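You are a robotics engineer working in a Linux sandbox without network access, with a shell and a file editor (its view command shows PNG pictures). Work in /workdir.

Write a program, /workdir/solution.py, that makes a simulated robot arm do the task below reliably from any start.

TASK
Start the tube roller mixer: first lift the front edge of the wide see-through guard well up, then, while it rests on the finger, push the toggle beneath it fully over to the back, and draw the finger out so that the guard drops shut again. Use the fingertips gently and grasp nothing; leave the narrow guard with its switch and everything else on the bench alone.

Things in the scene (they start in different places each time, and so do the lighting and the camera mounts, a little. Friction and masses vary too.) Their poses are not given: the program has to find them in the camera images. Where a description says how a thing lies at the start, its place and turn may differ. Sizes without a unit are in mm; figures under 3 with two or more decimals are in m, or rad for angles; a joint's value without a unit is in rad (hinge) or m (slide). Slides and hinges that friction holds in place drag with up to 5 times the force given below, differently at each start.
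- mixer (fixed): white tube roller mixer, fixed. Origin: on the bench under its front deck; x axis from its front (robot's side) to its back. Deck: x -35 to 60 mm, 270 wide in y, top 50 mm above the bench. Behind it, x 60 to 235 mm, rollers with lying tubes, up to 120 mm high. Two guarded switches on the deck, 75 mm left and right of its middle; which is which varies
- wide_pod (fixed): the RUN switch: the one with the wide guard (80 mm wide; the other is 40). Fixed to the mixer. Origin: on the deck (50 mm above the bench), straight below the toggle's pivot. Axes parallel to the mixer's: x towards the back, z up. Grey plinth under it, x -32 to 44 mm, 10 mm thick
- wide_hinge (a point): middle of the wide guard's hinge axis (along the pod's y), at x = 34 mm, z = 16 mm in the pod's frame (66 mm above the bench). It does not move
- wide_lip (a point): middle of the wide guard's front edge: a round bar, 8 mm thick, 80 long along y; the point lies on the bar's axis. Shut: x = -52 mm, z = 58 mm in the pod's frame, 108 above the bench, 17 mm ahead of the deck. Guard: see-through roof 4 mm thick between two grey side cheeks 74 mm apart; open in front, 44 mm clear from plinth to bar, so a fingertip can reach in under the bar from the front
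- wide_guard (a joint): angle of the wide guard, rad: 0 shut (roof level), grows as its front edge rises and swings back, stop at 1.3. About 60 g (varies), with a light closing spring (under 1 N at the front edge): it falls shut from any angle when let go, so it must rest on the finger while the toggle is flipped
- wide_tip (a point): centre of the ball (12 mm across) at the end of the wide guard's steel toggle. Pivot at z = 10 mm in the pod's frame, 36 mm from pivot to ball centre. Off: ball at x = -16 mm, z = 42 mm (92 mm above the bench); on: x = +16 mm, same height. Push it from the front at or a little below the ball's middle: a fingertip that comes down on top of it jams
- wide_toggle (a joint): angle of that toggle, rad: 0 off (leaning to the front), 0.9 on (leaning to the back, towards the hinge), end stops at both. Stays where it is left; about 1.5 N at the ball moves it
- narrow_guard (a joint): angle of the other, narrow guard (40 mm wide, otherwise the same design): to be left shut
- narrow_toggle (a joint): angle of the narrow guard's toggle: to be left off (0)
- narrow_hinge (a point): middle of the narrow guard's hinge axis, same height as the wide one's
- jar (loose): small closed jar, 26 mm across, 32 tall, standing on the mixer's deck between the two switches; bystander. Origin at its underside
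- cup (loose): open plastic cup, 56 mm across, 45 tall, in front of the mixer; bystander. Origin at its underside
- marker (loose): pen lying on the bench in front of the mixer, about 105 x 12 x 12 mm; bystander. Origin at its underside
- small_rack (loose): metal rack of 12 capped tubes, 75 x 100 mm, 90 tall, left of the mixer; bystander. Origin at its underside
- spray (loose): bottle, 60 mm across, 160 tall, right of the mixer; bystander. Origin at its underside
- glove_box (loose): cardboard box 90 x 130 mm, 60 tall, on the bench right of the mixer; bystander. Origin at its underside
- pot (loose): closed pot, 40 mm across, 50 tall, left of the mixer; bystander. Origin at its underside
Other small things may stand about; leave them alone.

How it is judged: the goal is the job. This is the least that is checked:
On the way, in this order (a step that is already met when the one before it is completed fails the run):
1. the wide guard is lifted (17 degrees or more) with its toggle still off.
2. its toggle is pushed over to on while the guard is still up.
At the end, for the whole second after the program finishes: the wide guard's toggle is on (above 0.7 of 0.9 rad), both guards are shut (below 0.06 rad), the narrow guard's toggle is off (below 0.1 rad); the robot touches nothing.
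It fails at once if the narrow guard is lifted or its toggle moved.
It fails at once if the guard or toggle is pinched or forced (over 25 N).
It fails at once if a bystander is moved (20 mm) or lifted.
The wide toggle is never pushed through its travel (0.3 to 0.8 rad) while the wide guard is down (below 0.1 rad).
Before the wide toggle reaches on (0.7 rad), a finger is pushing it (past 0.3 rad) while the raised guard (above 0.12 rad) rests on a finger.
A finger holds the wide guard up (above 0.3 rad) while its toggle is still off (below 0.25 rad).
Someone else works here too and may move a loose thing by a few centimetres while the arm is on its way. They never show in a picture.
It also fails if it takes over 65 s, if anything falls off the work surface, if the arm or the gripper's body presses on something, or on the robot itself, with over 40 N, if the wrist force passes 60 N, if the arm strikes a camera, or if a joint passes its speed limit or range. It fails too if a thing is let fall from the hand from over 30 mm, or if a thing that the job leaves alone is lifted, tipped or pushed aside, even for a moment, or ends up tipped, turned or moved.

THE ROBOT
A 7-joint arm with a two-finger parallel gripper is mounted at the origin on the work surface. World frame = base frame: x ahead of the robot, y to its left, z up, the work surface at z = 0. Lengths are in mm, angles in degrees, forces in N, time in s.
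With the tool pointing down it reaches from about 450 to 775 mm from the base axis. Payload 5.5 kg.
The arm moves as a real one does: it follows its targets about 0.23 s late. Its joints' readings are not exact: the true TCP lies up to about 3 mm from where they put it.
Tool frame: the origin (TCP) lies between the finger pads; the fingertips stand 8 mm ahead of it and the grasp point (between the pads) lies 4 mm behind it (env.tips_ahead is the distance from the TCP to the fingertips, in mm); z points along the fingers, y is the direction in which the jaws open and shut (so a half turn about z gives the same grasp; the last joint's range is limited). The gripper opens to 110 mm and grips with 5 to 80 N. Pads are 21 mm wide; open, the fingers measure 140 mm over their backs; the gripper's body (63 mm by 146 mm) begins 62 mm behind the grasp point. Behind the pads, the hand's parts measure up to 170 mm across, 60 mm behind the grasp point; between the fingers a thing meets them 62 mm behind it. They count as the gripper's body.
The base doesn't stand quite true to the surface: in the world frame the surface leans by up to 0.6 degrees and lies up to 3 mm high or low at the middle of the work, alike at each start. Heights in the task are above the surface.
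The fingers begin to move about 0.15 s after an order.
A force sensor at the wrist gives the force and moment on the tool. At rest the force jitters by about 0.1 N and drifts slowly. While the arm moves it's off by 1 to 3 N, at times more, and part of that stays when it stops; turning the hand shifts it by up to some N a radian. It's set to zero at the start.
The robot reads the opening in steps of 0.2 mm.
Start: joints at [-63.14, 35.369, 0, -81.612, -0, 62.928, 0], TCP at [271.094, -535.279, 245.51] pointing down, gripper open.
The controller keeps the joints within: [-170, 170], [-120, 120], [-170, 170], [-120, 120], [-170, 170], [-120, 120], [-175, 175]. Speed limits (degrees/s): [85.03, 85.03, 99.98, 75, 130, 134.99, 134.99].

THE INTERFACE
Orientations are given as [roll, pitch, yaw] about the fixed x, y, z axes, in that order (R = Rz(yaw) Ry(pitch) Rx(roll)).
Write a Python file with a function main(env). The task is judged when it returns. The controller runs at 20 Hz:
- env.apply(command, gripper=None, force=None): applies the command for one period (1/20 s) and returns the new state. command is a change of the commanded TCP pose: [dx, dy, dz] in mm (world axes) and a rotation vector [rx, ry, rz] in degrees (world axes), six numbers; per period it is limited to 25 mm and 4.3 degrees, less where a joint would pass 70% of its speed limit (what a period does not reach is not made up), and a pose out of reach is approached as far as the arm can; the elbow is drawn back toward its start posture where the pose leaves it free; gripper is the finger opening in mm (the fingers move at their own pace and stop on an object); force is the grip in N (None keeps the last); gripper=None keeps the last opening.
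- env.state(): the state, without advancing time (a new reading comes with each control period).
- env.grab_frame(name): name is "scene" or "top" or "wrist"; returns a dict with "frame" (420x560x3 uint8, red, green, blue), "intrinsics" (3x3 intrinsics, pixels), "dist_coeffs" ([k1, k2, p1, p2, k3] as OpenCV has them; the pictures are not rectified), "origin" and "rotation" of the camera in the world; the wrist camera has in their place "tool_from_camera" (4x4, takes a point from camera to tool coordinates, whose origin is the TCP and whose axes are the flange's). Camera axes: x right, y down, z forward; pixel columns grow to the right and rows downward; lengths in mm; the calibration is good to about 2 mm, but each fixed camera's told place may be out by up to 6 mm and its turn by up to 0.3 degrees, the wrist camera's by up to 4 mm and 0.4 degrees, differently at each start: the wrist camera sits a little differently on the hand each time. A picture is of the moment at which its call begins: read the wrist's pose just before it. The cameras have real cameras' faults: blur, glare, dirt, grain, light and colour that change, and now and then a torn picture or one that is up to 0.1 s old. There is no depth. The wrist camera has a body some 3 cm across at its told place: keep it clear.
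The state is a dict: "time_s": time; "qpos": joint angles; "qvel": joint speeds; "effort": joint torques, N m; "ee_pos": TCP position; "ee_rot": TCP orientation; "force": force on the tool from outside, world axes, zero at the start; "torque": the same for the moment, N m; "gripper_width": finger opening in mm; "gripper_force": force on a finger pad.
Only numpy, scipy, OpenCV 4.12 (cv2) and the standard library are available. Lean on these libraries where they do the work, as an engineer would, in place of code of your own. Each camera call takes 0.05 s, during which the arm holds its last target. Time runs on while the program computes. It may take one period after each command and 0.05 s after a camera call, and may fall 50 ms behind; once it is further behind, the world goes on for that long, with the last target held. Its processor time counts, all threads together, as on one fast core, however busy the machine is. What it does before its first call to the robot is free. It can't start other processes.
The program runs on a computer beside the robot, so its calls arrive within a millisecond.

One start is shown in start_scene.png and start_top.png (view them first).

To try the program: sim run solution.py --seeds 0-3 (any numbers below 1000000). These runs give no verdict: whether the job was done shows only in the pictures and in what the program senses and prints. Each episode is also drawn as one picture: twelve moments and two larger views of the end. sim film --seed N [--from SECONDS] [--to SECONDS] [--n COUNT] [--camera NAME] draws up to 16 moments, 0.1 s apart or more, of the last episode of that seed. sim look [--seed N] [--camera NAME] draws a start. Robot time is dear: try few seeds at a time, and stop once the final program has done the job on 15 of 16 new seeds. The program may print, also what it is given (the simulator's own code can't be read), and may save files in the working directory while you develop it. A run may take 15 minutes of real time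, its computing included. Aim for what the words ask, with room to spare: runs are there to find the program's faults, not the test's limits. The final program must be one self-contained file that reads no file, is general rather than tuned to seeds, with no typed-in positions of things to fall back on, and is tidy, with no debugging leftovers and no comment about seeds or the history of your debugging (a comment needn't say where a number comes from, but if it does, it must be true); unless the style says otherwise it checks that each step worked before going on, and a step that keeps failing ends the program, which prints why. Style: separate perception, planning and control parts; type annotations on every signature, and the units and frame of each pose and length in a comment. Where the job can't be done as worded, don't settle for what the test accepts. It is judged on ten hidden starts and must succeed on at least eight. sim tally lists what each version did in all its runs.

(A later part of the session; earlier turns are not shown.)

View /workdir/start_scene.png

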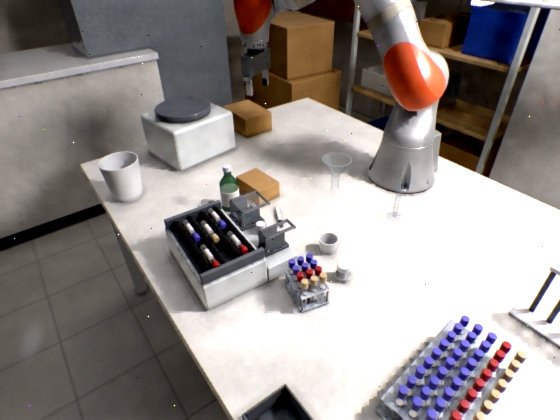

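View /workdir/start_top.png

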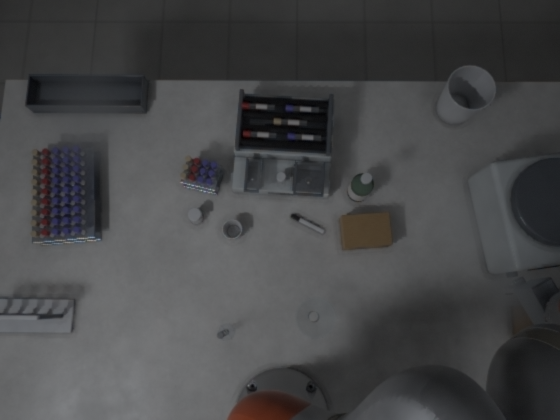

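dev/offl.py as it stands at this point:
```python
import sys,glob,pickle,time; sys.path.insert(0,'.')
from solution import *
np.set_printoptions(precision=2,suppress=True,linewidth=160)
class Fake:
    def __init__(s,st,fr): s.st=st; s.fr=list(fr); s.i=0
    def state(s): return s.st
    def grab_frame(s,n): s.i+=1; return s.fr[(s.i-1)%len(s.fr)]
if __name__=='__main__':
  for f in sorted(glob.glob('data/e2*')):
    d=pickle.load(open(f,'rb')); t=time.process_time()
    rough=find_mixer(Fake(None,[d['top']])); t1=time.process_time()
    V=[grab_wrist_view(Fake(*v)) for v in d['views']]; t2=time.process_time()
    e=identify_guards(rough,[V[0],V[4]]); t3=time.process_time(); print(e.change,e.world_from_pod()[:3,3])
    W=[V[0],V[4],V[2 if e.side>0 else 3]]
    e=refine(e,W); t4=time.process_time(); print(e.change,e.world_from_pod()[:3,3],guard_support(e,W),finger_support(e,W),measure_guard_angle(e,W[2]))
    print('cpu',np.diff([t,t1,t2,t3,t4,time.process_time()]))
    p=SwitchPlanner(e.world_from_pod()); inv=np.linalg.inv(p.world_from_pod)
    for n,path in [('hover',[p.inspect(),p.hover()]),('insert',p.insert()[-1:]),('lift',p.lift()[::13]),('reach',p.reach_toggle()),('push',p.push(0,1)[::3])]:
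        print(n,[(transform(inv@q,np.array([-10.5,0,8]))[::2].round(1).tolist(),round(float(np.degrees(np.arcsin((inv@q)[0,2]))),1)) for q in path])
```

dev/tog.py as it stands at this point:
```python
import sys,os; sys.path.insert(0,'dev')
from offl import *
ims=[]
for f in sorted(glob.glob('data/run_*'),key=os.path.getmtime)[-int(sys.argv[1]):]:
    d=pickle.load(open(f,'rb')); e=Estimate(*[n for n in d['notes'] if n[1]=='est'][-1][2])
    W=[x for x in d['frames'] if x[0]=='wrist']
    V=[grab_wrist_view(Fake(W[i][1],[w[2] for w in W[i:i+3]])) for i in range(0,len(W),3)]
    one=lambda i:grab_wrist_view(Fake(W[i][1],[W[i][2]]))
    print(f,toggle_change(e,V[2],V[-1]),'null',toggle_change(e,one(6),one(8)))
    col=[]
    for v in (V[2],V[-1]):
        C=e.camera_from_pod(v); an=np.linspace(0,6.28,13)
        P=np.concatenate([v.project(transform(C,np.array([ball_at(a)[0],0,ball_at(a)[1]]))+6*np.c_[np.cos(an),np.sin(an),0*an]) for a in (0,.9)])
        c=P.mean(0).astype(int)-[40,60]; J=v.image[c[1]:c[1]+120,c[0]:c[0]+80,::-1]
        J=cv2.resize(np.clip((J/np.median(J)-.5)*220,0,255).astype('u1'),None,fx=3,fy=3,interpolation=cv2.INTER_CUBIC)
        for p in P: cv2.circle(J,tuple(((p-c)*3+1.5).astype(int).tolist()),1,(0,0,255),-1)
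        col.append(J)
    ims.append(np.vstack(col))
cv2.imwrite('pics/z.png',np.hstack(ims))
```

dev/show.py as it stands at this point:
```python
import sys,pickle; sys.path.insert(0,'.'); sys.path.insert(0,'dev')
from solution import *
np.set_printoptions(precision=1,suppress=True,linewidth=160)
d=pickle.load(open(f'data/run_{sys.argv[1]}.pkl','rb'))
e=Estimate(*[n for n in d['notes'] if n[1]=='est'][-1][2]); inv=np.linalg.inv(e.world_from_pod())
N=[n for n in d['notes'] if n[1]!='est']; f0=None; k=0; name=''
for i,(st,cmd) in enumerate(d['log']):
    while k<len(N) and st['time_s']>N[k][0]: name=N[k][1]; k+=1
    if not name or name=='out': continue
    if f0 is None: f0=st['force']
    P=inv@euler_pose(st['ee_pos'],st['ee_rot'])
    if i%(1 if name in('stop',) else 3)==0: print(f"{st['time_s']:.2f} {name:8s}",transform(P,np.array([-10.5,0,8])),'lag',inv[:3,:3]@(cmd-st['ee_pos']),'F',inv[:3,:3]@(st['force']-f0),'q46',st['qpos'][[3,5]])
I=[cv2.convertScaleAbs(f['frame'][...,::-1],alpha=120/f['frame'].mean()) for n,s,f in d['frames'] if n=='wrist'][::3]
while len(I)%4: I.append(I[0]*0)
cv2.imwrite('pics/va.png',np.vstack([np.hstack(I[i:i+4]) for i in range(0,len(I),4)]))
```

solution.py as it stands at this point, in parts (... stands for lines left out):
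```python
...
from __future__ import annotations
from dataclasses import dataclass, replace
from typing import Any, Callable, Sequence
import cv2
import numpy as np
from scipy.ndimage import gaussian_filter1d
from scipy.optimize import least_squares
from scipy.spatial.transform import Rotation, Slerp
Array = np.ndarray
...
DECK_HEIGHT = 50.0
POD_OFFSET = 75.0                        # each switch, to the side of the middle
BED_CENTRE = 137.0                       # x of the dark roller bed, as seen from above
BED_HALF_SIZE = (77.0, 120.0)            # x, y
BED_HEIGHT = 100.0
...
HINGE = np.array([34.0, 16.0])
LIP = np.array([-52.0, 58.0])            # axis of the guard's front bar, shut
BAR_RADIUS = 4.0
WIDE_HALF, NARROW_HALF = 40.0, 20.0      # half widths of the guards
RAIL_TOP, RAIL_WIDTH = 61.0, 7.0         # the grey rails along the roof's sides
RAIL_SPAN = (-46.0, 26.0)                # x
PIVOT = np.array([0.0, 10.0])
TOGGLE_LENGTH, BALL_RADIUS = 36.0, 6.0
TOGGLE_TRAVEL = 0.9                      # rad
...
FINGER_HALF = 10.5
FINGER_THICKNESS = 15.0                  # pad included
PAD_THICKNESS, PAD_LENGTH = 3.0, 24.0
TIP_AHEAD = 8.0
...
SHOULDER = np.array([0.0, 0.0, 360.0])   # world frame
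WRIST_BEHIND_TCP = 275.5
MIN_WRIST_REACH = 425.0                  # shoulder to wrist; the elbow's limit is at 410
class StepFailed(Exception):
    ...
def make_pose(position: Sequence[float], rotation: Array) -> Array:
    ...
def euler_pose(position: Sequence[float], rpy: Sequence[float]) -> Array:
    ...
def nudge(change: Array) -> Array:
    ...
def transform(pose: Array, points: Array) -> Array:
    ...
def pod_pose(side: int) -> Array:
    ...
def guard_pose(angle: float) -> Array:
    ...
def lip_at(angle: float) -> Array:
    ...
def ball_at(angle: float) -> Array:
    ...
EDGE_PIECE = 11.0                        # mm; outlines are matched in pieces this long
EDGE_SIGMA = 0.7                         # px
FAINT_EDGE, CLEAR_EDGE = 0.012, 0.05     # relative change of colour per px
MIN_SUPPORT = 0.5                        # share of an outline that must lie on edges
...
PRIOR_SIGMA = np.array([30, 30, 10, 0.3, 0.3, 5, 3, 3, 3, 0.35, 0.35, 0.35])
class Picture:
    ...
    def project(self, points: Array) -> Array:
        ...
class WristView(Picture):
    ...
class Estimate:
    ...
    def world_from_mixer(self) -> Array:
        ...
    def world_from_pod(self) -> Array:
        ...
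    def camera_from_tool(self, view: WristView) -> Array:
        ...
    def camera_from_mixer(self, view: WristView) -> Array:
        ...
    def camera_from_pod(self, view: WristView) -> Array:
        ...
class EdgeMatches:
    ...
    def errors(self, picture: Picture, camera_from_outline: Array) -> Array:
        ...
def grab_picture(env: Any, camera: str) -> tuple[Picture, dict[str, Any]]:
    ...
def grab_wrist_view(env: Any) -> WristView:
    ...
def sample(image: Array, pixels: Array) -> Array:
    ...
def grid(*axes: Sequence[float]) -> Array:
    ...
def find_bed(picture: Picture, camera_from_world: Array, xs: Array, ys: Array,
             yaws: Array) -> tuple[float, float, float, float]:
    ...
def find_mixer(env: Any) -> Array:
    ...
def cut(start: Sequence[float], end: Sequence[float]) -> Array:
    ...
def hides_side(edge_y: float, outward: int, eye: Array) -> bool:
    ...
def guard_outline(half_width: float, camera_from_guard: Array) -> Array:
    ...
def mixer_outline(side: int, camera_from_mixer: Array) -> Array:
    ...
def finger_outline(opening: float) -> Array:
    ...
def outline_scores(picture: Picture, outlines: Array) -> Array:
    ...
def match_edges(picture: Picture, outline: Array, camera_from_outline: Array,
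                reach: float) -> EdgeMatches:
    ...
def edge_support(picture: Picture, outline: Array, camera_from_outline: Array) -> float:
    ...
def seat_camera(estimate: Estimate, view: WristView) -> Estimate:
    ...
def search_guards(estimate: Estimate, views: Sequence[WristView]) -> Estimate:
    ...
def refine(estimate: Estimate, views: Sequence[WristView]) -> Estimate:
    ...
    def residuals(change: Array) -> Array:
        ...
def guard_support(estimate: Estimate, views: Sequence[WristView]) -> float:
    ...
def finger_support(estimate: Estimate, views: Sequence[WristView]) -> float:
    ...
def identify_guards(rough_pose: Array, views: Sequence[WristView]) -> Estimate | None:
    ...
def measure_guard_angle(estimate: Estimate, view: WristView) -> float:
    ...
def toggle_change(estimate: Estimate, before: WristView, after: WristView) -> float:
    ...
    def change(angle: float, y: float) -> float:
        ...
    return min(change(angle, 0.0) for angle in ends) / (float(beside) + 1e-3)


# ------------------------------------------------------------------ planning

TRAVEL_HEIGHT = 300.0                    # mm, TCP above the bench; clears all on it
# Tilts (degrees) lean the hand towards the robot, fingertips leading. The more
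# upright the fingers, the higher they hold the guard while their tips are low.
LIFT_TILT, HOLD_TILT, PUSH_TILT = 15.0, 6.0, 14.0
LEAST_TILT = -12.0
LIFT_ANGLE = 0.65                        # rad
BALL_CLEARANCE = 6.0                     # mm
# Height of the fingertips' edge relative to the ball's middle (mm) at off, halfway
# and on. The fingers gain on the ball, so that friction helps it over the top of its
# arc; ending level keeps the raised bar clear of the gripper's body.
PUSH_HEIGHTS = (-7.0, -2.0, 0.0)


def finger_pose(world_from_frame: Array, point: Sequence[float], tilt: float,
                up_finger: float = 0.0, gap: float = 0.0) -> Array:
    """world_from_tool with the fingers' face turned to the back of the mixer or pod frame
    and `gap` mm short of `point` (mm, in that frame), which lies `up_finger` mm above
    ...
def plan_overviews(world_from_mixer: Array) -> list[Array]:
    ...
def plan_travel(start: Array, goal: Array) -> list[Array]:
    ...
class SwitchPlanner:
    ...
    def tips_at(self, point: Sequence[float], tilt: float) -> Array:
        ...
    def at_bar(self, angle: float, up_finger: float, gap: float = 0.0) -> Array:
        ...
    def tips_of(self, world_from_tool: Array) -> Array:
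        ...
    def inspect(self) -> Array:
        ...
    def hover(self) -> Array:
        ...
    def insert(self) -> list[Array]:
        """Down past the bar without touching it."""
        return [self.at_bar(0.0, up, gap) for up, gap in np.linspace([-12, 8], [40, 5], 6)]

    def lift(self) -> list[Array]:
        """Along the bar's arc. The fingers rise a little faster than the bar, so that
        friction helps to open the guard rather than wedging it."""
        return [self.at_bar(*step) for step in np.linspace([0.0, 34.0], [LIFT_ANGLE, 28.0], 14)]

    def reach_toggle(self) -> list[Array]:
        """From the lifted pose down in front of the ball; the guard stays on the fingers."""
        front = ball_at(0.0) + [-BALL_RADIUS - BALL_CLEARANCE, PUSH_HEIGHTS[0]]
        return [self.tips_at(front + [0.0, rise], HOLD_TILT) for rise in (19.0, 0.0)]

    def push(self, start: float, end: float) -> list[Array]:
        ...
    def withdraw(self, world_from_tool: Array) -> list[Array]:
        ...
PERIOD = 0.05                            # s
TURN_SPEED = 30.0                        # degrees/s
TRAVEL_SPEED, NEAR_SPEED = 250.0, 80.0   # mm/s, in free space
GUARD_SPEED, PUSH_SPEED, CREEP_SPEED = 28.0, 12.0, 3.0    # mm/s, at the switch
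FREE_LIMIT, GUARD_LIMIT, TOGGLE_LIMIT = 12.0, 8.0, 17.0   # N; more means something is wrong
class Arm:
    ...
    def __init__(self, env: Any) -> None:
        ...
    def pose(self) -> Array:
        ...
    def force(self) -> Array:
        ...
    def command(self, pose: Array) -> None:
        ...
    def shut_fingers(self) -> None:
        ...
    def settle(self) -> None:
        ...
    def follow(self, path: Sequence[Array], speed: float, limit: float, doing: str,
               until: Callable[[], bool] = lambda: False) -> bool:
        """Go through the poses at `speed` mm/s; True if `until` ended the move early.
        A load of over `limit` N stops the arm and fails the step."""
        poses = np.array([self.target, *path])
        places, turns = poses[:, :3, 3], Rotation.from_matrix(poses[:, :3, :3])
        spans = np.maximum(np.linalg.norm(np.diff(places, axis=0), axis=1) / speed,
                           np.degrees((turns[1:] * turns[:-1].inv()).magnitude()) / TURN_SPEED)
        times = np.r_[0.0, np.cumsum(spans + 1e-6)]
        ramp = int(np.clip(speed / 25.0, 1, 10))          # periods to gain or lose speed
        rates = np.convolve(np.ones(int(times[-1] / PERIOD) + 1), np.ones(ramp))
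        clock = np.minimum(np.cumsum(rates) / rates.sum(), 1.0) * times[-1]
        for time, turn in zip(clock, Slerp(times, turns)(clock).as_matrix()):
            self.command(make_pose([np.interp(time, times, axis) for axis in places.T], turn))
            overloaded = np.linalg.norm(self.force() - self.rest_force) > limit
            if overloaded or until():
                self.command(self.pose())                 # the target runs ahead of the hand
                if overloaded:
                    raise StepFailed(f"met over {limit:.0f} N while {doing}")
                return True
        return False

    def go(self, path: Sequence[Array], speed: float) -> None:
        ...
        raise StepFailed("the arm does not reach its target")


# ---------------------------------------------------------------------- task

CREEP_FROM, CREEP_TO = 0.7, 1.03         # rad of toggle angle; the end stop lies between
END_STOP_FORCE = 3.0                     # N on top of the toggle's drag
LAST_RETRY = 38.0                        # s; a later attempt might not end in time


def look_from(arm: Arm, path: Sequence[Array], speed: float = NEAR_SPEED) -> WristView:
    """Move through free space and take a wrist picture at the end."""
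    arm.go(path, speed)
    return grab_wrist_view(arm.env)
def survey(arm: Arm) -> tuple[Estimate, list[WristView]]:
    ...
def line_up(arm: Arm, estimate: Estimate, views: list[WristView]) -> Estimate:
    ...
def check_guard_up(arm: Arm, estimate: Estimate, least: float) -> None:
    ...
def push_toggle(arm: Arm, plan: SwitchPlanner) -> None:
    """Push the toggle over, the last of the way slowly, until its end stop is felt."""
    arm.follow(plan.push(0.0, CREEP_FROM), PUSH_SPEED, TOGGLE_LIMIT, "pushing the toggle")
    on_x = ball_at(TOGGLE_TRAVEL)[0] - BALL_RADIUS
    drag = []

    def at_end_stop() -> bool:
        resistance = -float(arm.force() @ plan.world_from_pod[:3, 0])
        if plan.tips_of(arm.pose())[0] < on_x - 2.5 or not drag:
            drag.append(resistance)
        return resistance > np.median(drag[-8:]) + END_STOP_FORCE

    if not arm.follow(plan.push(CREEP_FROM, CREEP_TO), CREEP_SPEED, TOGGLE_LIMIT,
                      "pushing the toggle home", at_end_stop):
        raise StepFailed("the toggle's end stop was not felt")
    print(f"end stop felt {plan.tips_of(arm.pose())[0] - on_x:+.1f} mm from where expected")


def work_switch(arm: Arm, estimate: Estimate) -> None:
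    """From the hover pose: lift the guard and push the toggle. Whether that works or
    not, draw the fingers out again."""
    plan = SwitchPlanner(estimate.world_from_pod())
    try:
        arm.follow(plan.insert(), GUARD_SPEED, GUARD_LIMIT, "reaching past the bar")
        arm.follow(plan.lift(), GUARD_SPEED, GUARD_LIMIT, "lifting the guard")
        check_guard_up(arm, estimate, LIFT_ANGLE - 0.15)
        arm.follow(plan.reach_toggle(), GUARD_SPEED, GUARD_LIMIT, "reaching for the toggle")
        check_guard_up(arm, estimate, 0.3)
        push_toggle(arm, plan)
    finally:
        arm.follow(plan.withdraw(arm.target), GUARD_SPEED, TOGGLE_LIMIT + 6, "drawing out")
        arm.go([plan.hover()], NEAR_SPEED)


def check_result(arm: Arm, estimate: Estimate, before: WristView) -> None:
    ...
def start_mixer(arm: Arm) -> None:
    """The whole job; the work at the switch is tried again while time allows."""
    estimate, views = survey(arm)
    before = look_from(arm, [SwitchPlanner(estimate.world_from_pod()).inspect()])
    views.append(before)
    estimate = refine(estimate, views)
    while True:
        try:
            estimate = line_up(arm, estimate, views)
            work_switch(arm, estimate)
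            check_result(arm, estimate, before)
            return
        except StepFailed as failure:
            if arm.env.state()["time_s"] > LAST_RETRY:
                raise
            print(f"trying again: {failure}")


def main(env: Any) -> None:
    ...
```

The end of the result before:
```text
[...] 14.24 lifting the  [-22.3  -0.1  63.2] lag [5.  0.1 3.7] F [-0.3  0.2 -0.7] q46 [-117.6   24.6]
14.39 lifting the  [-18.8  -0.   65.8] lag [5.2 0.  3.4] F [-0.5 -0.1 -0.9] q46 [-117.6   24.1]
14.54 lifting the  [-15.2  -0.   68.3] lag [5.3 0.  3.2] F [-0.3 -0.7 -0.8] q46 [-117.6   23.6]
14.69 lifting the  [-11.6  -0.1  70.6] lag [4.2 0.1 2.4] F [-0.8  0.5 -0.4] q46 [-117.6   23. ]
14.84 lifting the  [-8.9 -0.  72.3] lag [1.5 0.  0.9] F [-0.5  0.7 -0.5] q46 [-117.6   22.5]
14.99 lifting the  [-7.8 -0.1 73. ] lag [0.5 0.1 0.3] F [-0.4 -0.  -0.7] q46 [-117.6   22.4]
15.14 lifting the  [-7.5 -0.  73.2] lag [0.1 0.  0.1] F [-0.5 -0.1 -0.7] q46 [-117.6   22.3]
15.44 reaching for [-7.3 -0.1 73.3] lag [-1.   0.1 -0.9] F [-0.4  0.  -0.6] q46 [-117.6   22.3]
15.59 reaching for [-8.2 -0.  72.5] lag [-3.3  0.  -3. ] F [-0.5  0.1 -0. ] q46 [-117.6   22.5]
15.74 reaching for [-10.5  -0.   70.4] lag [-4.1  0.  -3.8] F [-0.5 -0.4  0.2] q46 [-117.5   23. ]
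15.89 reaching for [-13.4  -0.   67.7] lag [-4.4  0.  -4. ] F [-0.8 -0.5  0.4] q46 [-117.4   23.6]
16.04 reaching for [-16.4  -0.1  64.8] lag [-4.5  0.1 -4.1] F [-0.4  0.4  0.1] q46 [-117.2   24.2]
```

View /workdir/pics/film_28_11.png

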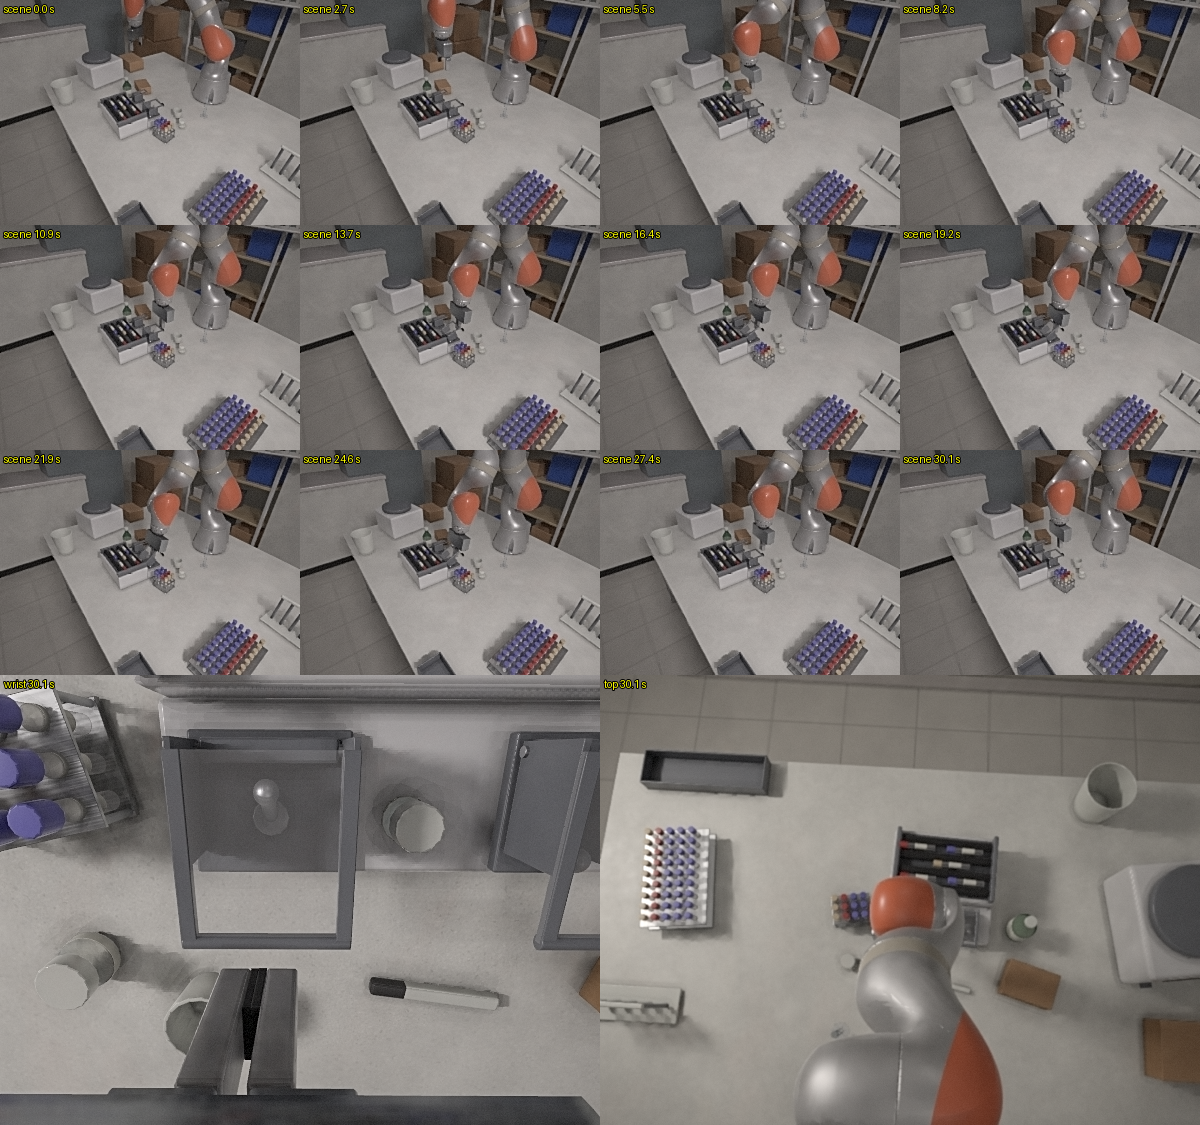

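```bash
cd /workdir; python3 - <<'E'
s=open('solution.py').read()
def rep(a,b):
    global s
    assert s.count(a)==1,a
    s=s.replace(a,b)
rep('''# upright the fingers, the higher they hold the guard while their tips are low.
LIFT_TILT, HOLD_TILT, PUSH_TILT = 15.0, 6.0, 14.0''','''# upright the fingers, the higher they hold the guard while their tips are low; the
# more they lean, the more easily its bar slides along them.
LIFT_TILT, HOLD_TILT, PUSH_TILT = 15.0, 9.0, 15.0''')
rep("BALL_CLEARANCE = 6.0 ","BALL_CLEARANCE = 4.0 ")
rep("(-7.0, -2.0, 0.0)","(-6.0, -2.0, 0.0)")
rep("for rise in (19.0, 0.0)","for rise in (20.0, 0.0)")
rep("[40, 5], 6)","[42, 4], 6)")
rep("[0.0, 34.0], [LIFT_ANGLE, 28.0]","[0.0, 33.0], [LIFT_ANGLE, 26.0]")
rep('''"reaching past the bar")
''','''"reaching past the bar")
        arm.settle()
''')
rep("until: Callable[[], bool] = lambda: False)","until: Callable[[], bool] | None = None)")
rep("if overloaded or until():","if overloaded or (until is not None and until()):")
rep('''    print(f"end stop felt {plan.tips_of(arm.pose())[0] - on_x:+.1f} mm from where expected")
''','''    miss = plan.tips_of(arm.pose())[0] - on_x
    print(f"end stop felt {miss:+.1f} mm from where expected")
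    if miss < -END_STOP_RANGE:
        raise StepFailed("the toggle stuck short of its end stop")
''')
rep("< on_x - 2.5 or","< on_x - END_STOP_RANGE or")
rep("LAST_RETRY = 38.0 ","END_STOP_RANGE = 2.5                     # mm; how much too early it may be felt\nATTEMPTS = 3\nLAST_RETRY = 38.0 ")
rep("    while True:\n","    for attempt in range(1, ATTEMPTS + 1):\n")
rep('if arm.env.state()["time_s"] > LAST_RETRY','if attempt == ATTEMPTS or arm.env.state()["time_s"] > LAST_RETRY')
open('solution.py','w').write(s)
E
cat > dev/stats.py <<'E'
import sys,os; sys.path.insert(0,'dev')
from offl import *
ims=[]
for f in sorted(glob.glob('data/run_*'),key=os.path.getmtime)[-int(sys.argv[1]):]:
    d=pickle.load(open(f,'rb')); e=Estimate(*[n for n in d['notes'] if n[1]=='est'][-1][2]); inv=np.linalg.inv(e.world_from_pod())
    N=[n for n in d['notes'] if n[1]!='est']; t=np.array([s['time_s'] for s,c in d['log']]); F=np.array([s['force'] for s,c in d['log']])@inv[:3,:3].T
    Q=np.array([s['qpos'] for s,c in d['log']]); out=[]; f0=None
    for (a,n,_),b in zip(N,[x[0] for x in N[1:]]+[99]):
        m=(t>a)&(t<=b)
        if n=='out' or not m.any(): continue
        if f0 is None: f0=F[t<=a][-1]
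        g=F[m]-f0; out.append(f"{n[:4]} {g[np.linalg.norm(g,axis=1).argmax()].round(1)}")
    print(f[9:-4],' '.join(out),'q6min',Q[:,5].min().round(),'q4',Q[:,3].min().round())
    W=[x[2]['frame'] for x in d['frames'] if x[0]=='wrist'][::3]
    ims.append(np.hstack([cv2.resize(cv2.convertScaleAbs(w[...,::-1],alpha=120/w.mean()),None,fx=.6,fy=.6,interpolation=cv2.INTER_AREA) for w in (W[0],W[1],W[3],W[-3],W[-2],W[-1])]))
cv2.imwrite('pics/va.png',np.vstack(ims))
E
cat solution.py dev/rec.py > dev/t.py; sim run dev/t.py --seeds 13-18 | grep -v drawn; python3 dev/stats.py 6; python3 dev/tog.py 6
```

View /workdir/pics/va.png

View /workdir/pics/z.png

```text
seed 13: ran (33.02 s, 0.62 s of it while the program computed)
  peaks (forces smoothed over 0.04 s; joint_speed as a share of its limit): {'wrist_N': 8.97, 'joint_speed': 0.41}
  printed:
    outline support with the wide guard on the left 0.63, on the right 1.00
    outline support at the bar: guards 0.87, fingers 0.97
    [-8.99 -5.46  1.13  0.11 -0.33 -0.05 -3.66 -0.58  1.31  0.04  0.38 -0.33] [583.38  30.09  50.98]
    guard on the fingers at 0.66 rad
    guard on the fingers at 0.39 rad
    end stop felt +0.9 mm from where expected
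    guard at -0.01 rad; the ball's move shows 21.9 times above background
    done: the mixer is switched on and its guard is shut
    key 317713
seed 14: ran (32.24 s, 0.74 s of it while the program computed)
  peaks (forces smoothed over 0.04 s; joint_speed as a share of its limit): {'wrist_N': 11.66, 'joint_speed': 0.38}
  printed:
    outline support with the wide guard on the left 0.95, on the right 0.70
    outline support at the bar: guards 0.90, fingers 0.88
    [-5.22 -7.52  0.09 -0.23 -0.1  -0.25 -3.3  -2.68  0.6  -0.34  0.69 -0.21] [580.86 -65.57  49.78]
    guard on the fingers at 0.65 rad
    guard on the fingers at 0.39 rad
    end stop felt +1.1 mm from where expected
    guard at 0.01 rad; the ball's move shows 11.9 times above background
    done: the mixer is switched on and its guard is shut
    key 314618
seed 15: ran (33.22 s, 0.82 s of it while the program computed)
  peaks (forces smoothed over 0.04 s; joint_speed as a share of its limit): {'wrist_N': 10.31, 'joint_speed': 0.39}
  printed:
    outline support with the wide guard on the left 0.96, on the right 0.66
    outline support at the bar: guards 0.97, fingers 0.91
    [-4.3  -8.48  1.27 -0.21 -0.05  0.09  1.13 -0.16  1.86  0.03  0.73 -0.1 ] [632.   234.66  50.99]
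    guard on the fingers at 0.66 rad
    guard on the fingers at 0.40 rad
    end stop felt +1.4 mm from where expected
    guard at 0.00 rad; the ball's move shows 18.9 times above background
    done: the mixer is switched on and its guard is shut
    key 290850
seed 16: ran (32.21 s, 0.71 s of it while the program computed)
  peaks (forces smoothed over 0.04 s; joint_speed as a share of its limit): {'wrist_N': 8.58, 'joint_speed': 0.41}
  printed:
    outline support with the wide guard on the left 0.61, on the right 0.99
    outline support at the bar: guards 0.87, fingers 0.96
    [ 3.06  3.22  0.93 -0.   -0.27 -0.17 -1.28 -2.24  0.73  0.17  0.5  -0.21] [ 630.89 -201.78   50.93]
    guard on the fingers at 0.65 rad
    guard on the fingers at 0.39 rad
    end stop felt +0.8 mm from where expected
    guard at -0.02 rad; the ball's move shows 7.5 times above background
    done: the mixer is switched on and its guard is shut
    key 294354
seed 17: ran (31.62 s, 0.62 s of it while the program computed)
  peaks (forces smoothed over 0.04 s; joint_speed as a share of its limit): {'wrist_N': 11.73, 'joint_speed': 0.39}
  printed:
    outline support with the wide guard on the left 0.95, on the right 0.59
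    outline support at the bar: guards 0.97, fingers 0.89
    [ 2.88 -4.66  0.49  0.03 -0.14  0.21 -1.41  0.41  2.75 -0.39  0.52 -0.3 ] [591.91 -49.83  50.54]
    guard on the fingers at 0.66 rad
    guard on the fingers at 0.41 rad
    end stop felt +1.3 mm from where expected
    guard at 0.00 rad; the ball's move shows 16.9 times above background
    done: the mixer is switched on and its guard is shut
    key 321505
seed 18: ran (31.81 s, 0.61 s of it while the program computed)
  peaks (forces smoothed over 0.04 s; joint_speed as a share of its limit): {'wrist_N': 6.38, 'joint_speed': 0.34}
  printed:
    outline support with the wide guard on the left 0.91, on the right 0.59
    outline support at the bar: guards 0.94, fingers 0.86
    [-4.97 -4.82  0.5  -0.3  -0.1   0.22 -2.61 -3.73  1.5  -0.23  0.5  -0.23] [630.43  -5.36  50.11]
    guard on the fingers at 0.66 rad
    guard on the fingers at 0.40 rad
    end stop felt +1.2 mm from where expected
    guard at 0.01 rad; the ball's move shows 27.4 times above background
    done: the mixer is switched on and its guard is shut
    key 304095
6 run
290850 reac [-0.4  0.7  0.1] lift [-0.8  0.2 -0.9] reac [-1.6  0.3  1.1] push [-4.8  0.5 -4.1] push [-9.6 -0.5  3.6] draw [-9.9 -0.5  4. ] q6min 29.0 q4 -95.0
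314618 reac [ 0.2  0.4 -0.3] lift [-0.8 -0.2 -1. ] reac [-1.5 -0.1  1.2] push [-4.8 -2.  -4.5] push [-10.2  -0.1   5.4] draw [-10.4  -0.2   6. ] q6min 16.0 q4 -114.0
294354 reac [-0.7  0.4 -0.1] lift [-0.6  0.4 -0.6] reac [-2.2  0.1  1.8] push [-4.1 -1.4 -4.3] push [-8.4  0.6  2.7] draw [-8.6  0.6  3.1] q6min 25.0 q4 -99.0
317713 reac [-0.5 -0.5  0.7] lift [-0.6  0.2 -0.9] reac [-1.7 -0.1  1.6] push [-4.2 -0.7 -4.9] push [-8.8 -0.4  2.9] draw [-8.7 -0.1  3.2] q6min 13.0 q4 -116.0
321505 reac [ 0.8 -0.   0.4] lift [-0.9  0.1 -0.5] reac [-2.2  0.1  2.1] push [-5.8  1.2 -6.8] push [-11.2   0.8   4. ] draw [-11.2   0.6   4.5] q6min 17.0 q4 -112.0
304095 reac [-0.5  0.3 -0.7] lift [-0.1 -0.7 -1. ] reac [-1.2  0.1  0.9] push [-1.9 -0.  -2.1] push [-5.8 -0.2  1.5] draw [-6.1 -0.2  1.8] q6min 30.0 q4 -98.0
data/run_290850.pkl 18.93844724017287 null 0.6249408364020259
data/run_314618.pkl 11.939991529027182 null 0.717453166694969
data/run_294354.pkl 7.546712950981332 null 0.9835816794361744
data/run_317713.pkl 21.856414494062278 null 0.789348898056954
data/run_321505.pkl 16.909510687744586 null 0.7729171487414621
data/run_304095.pkl 27.43276205666889 null 1.0054066079465154
```

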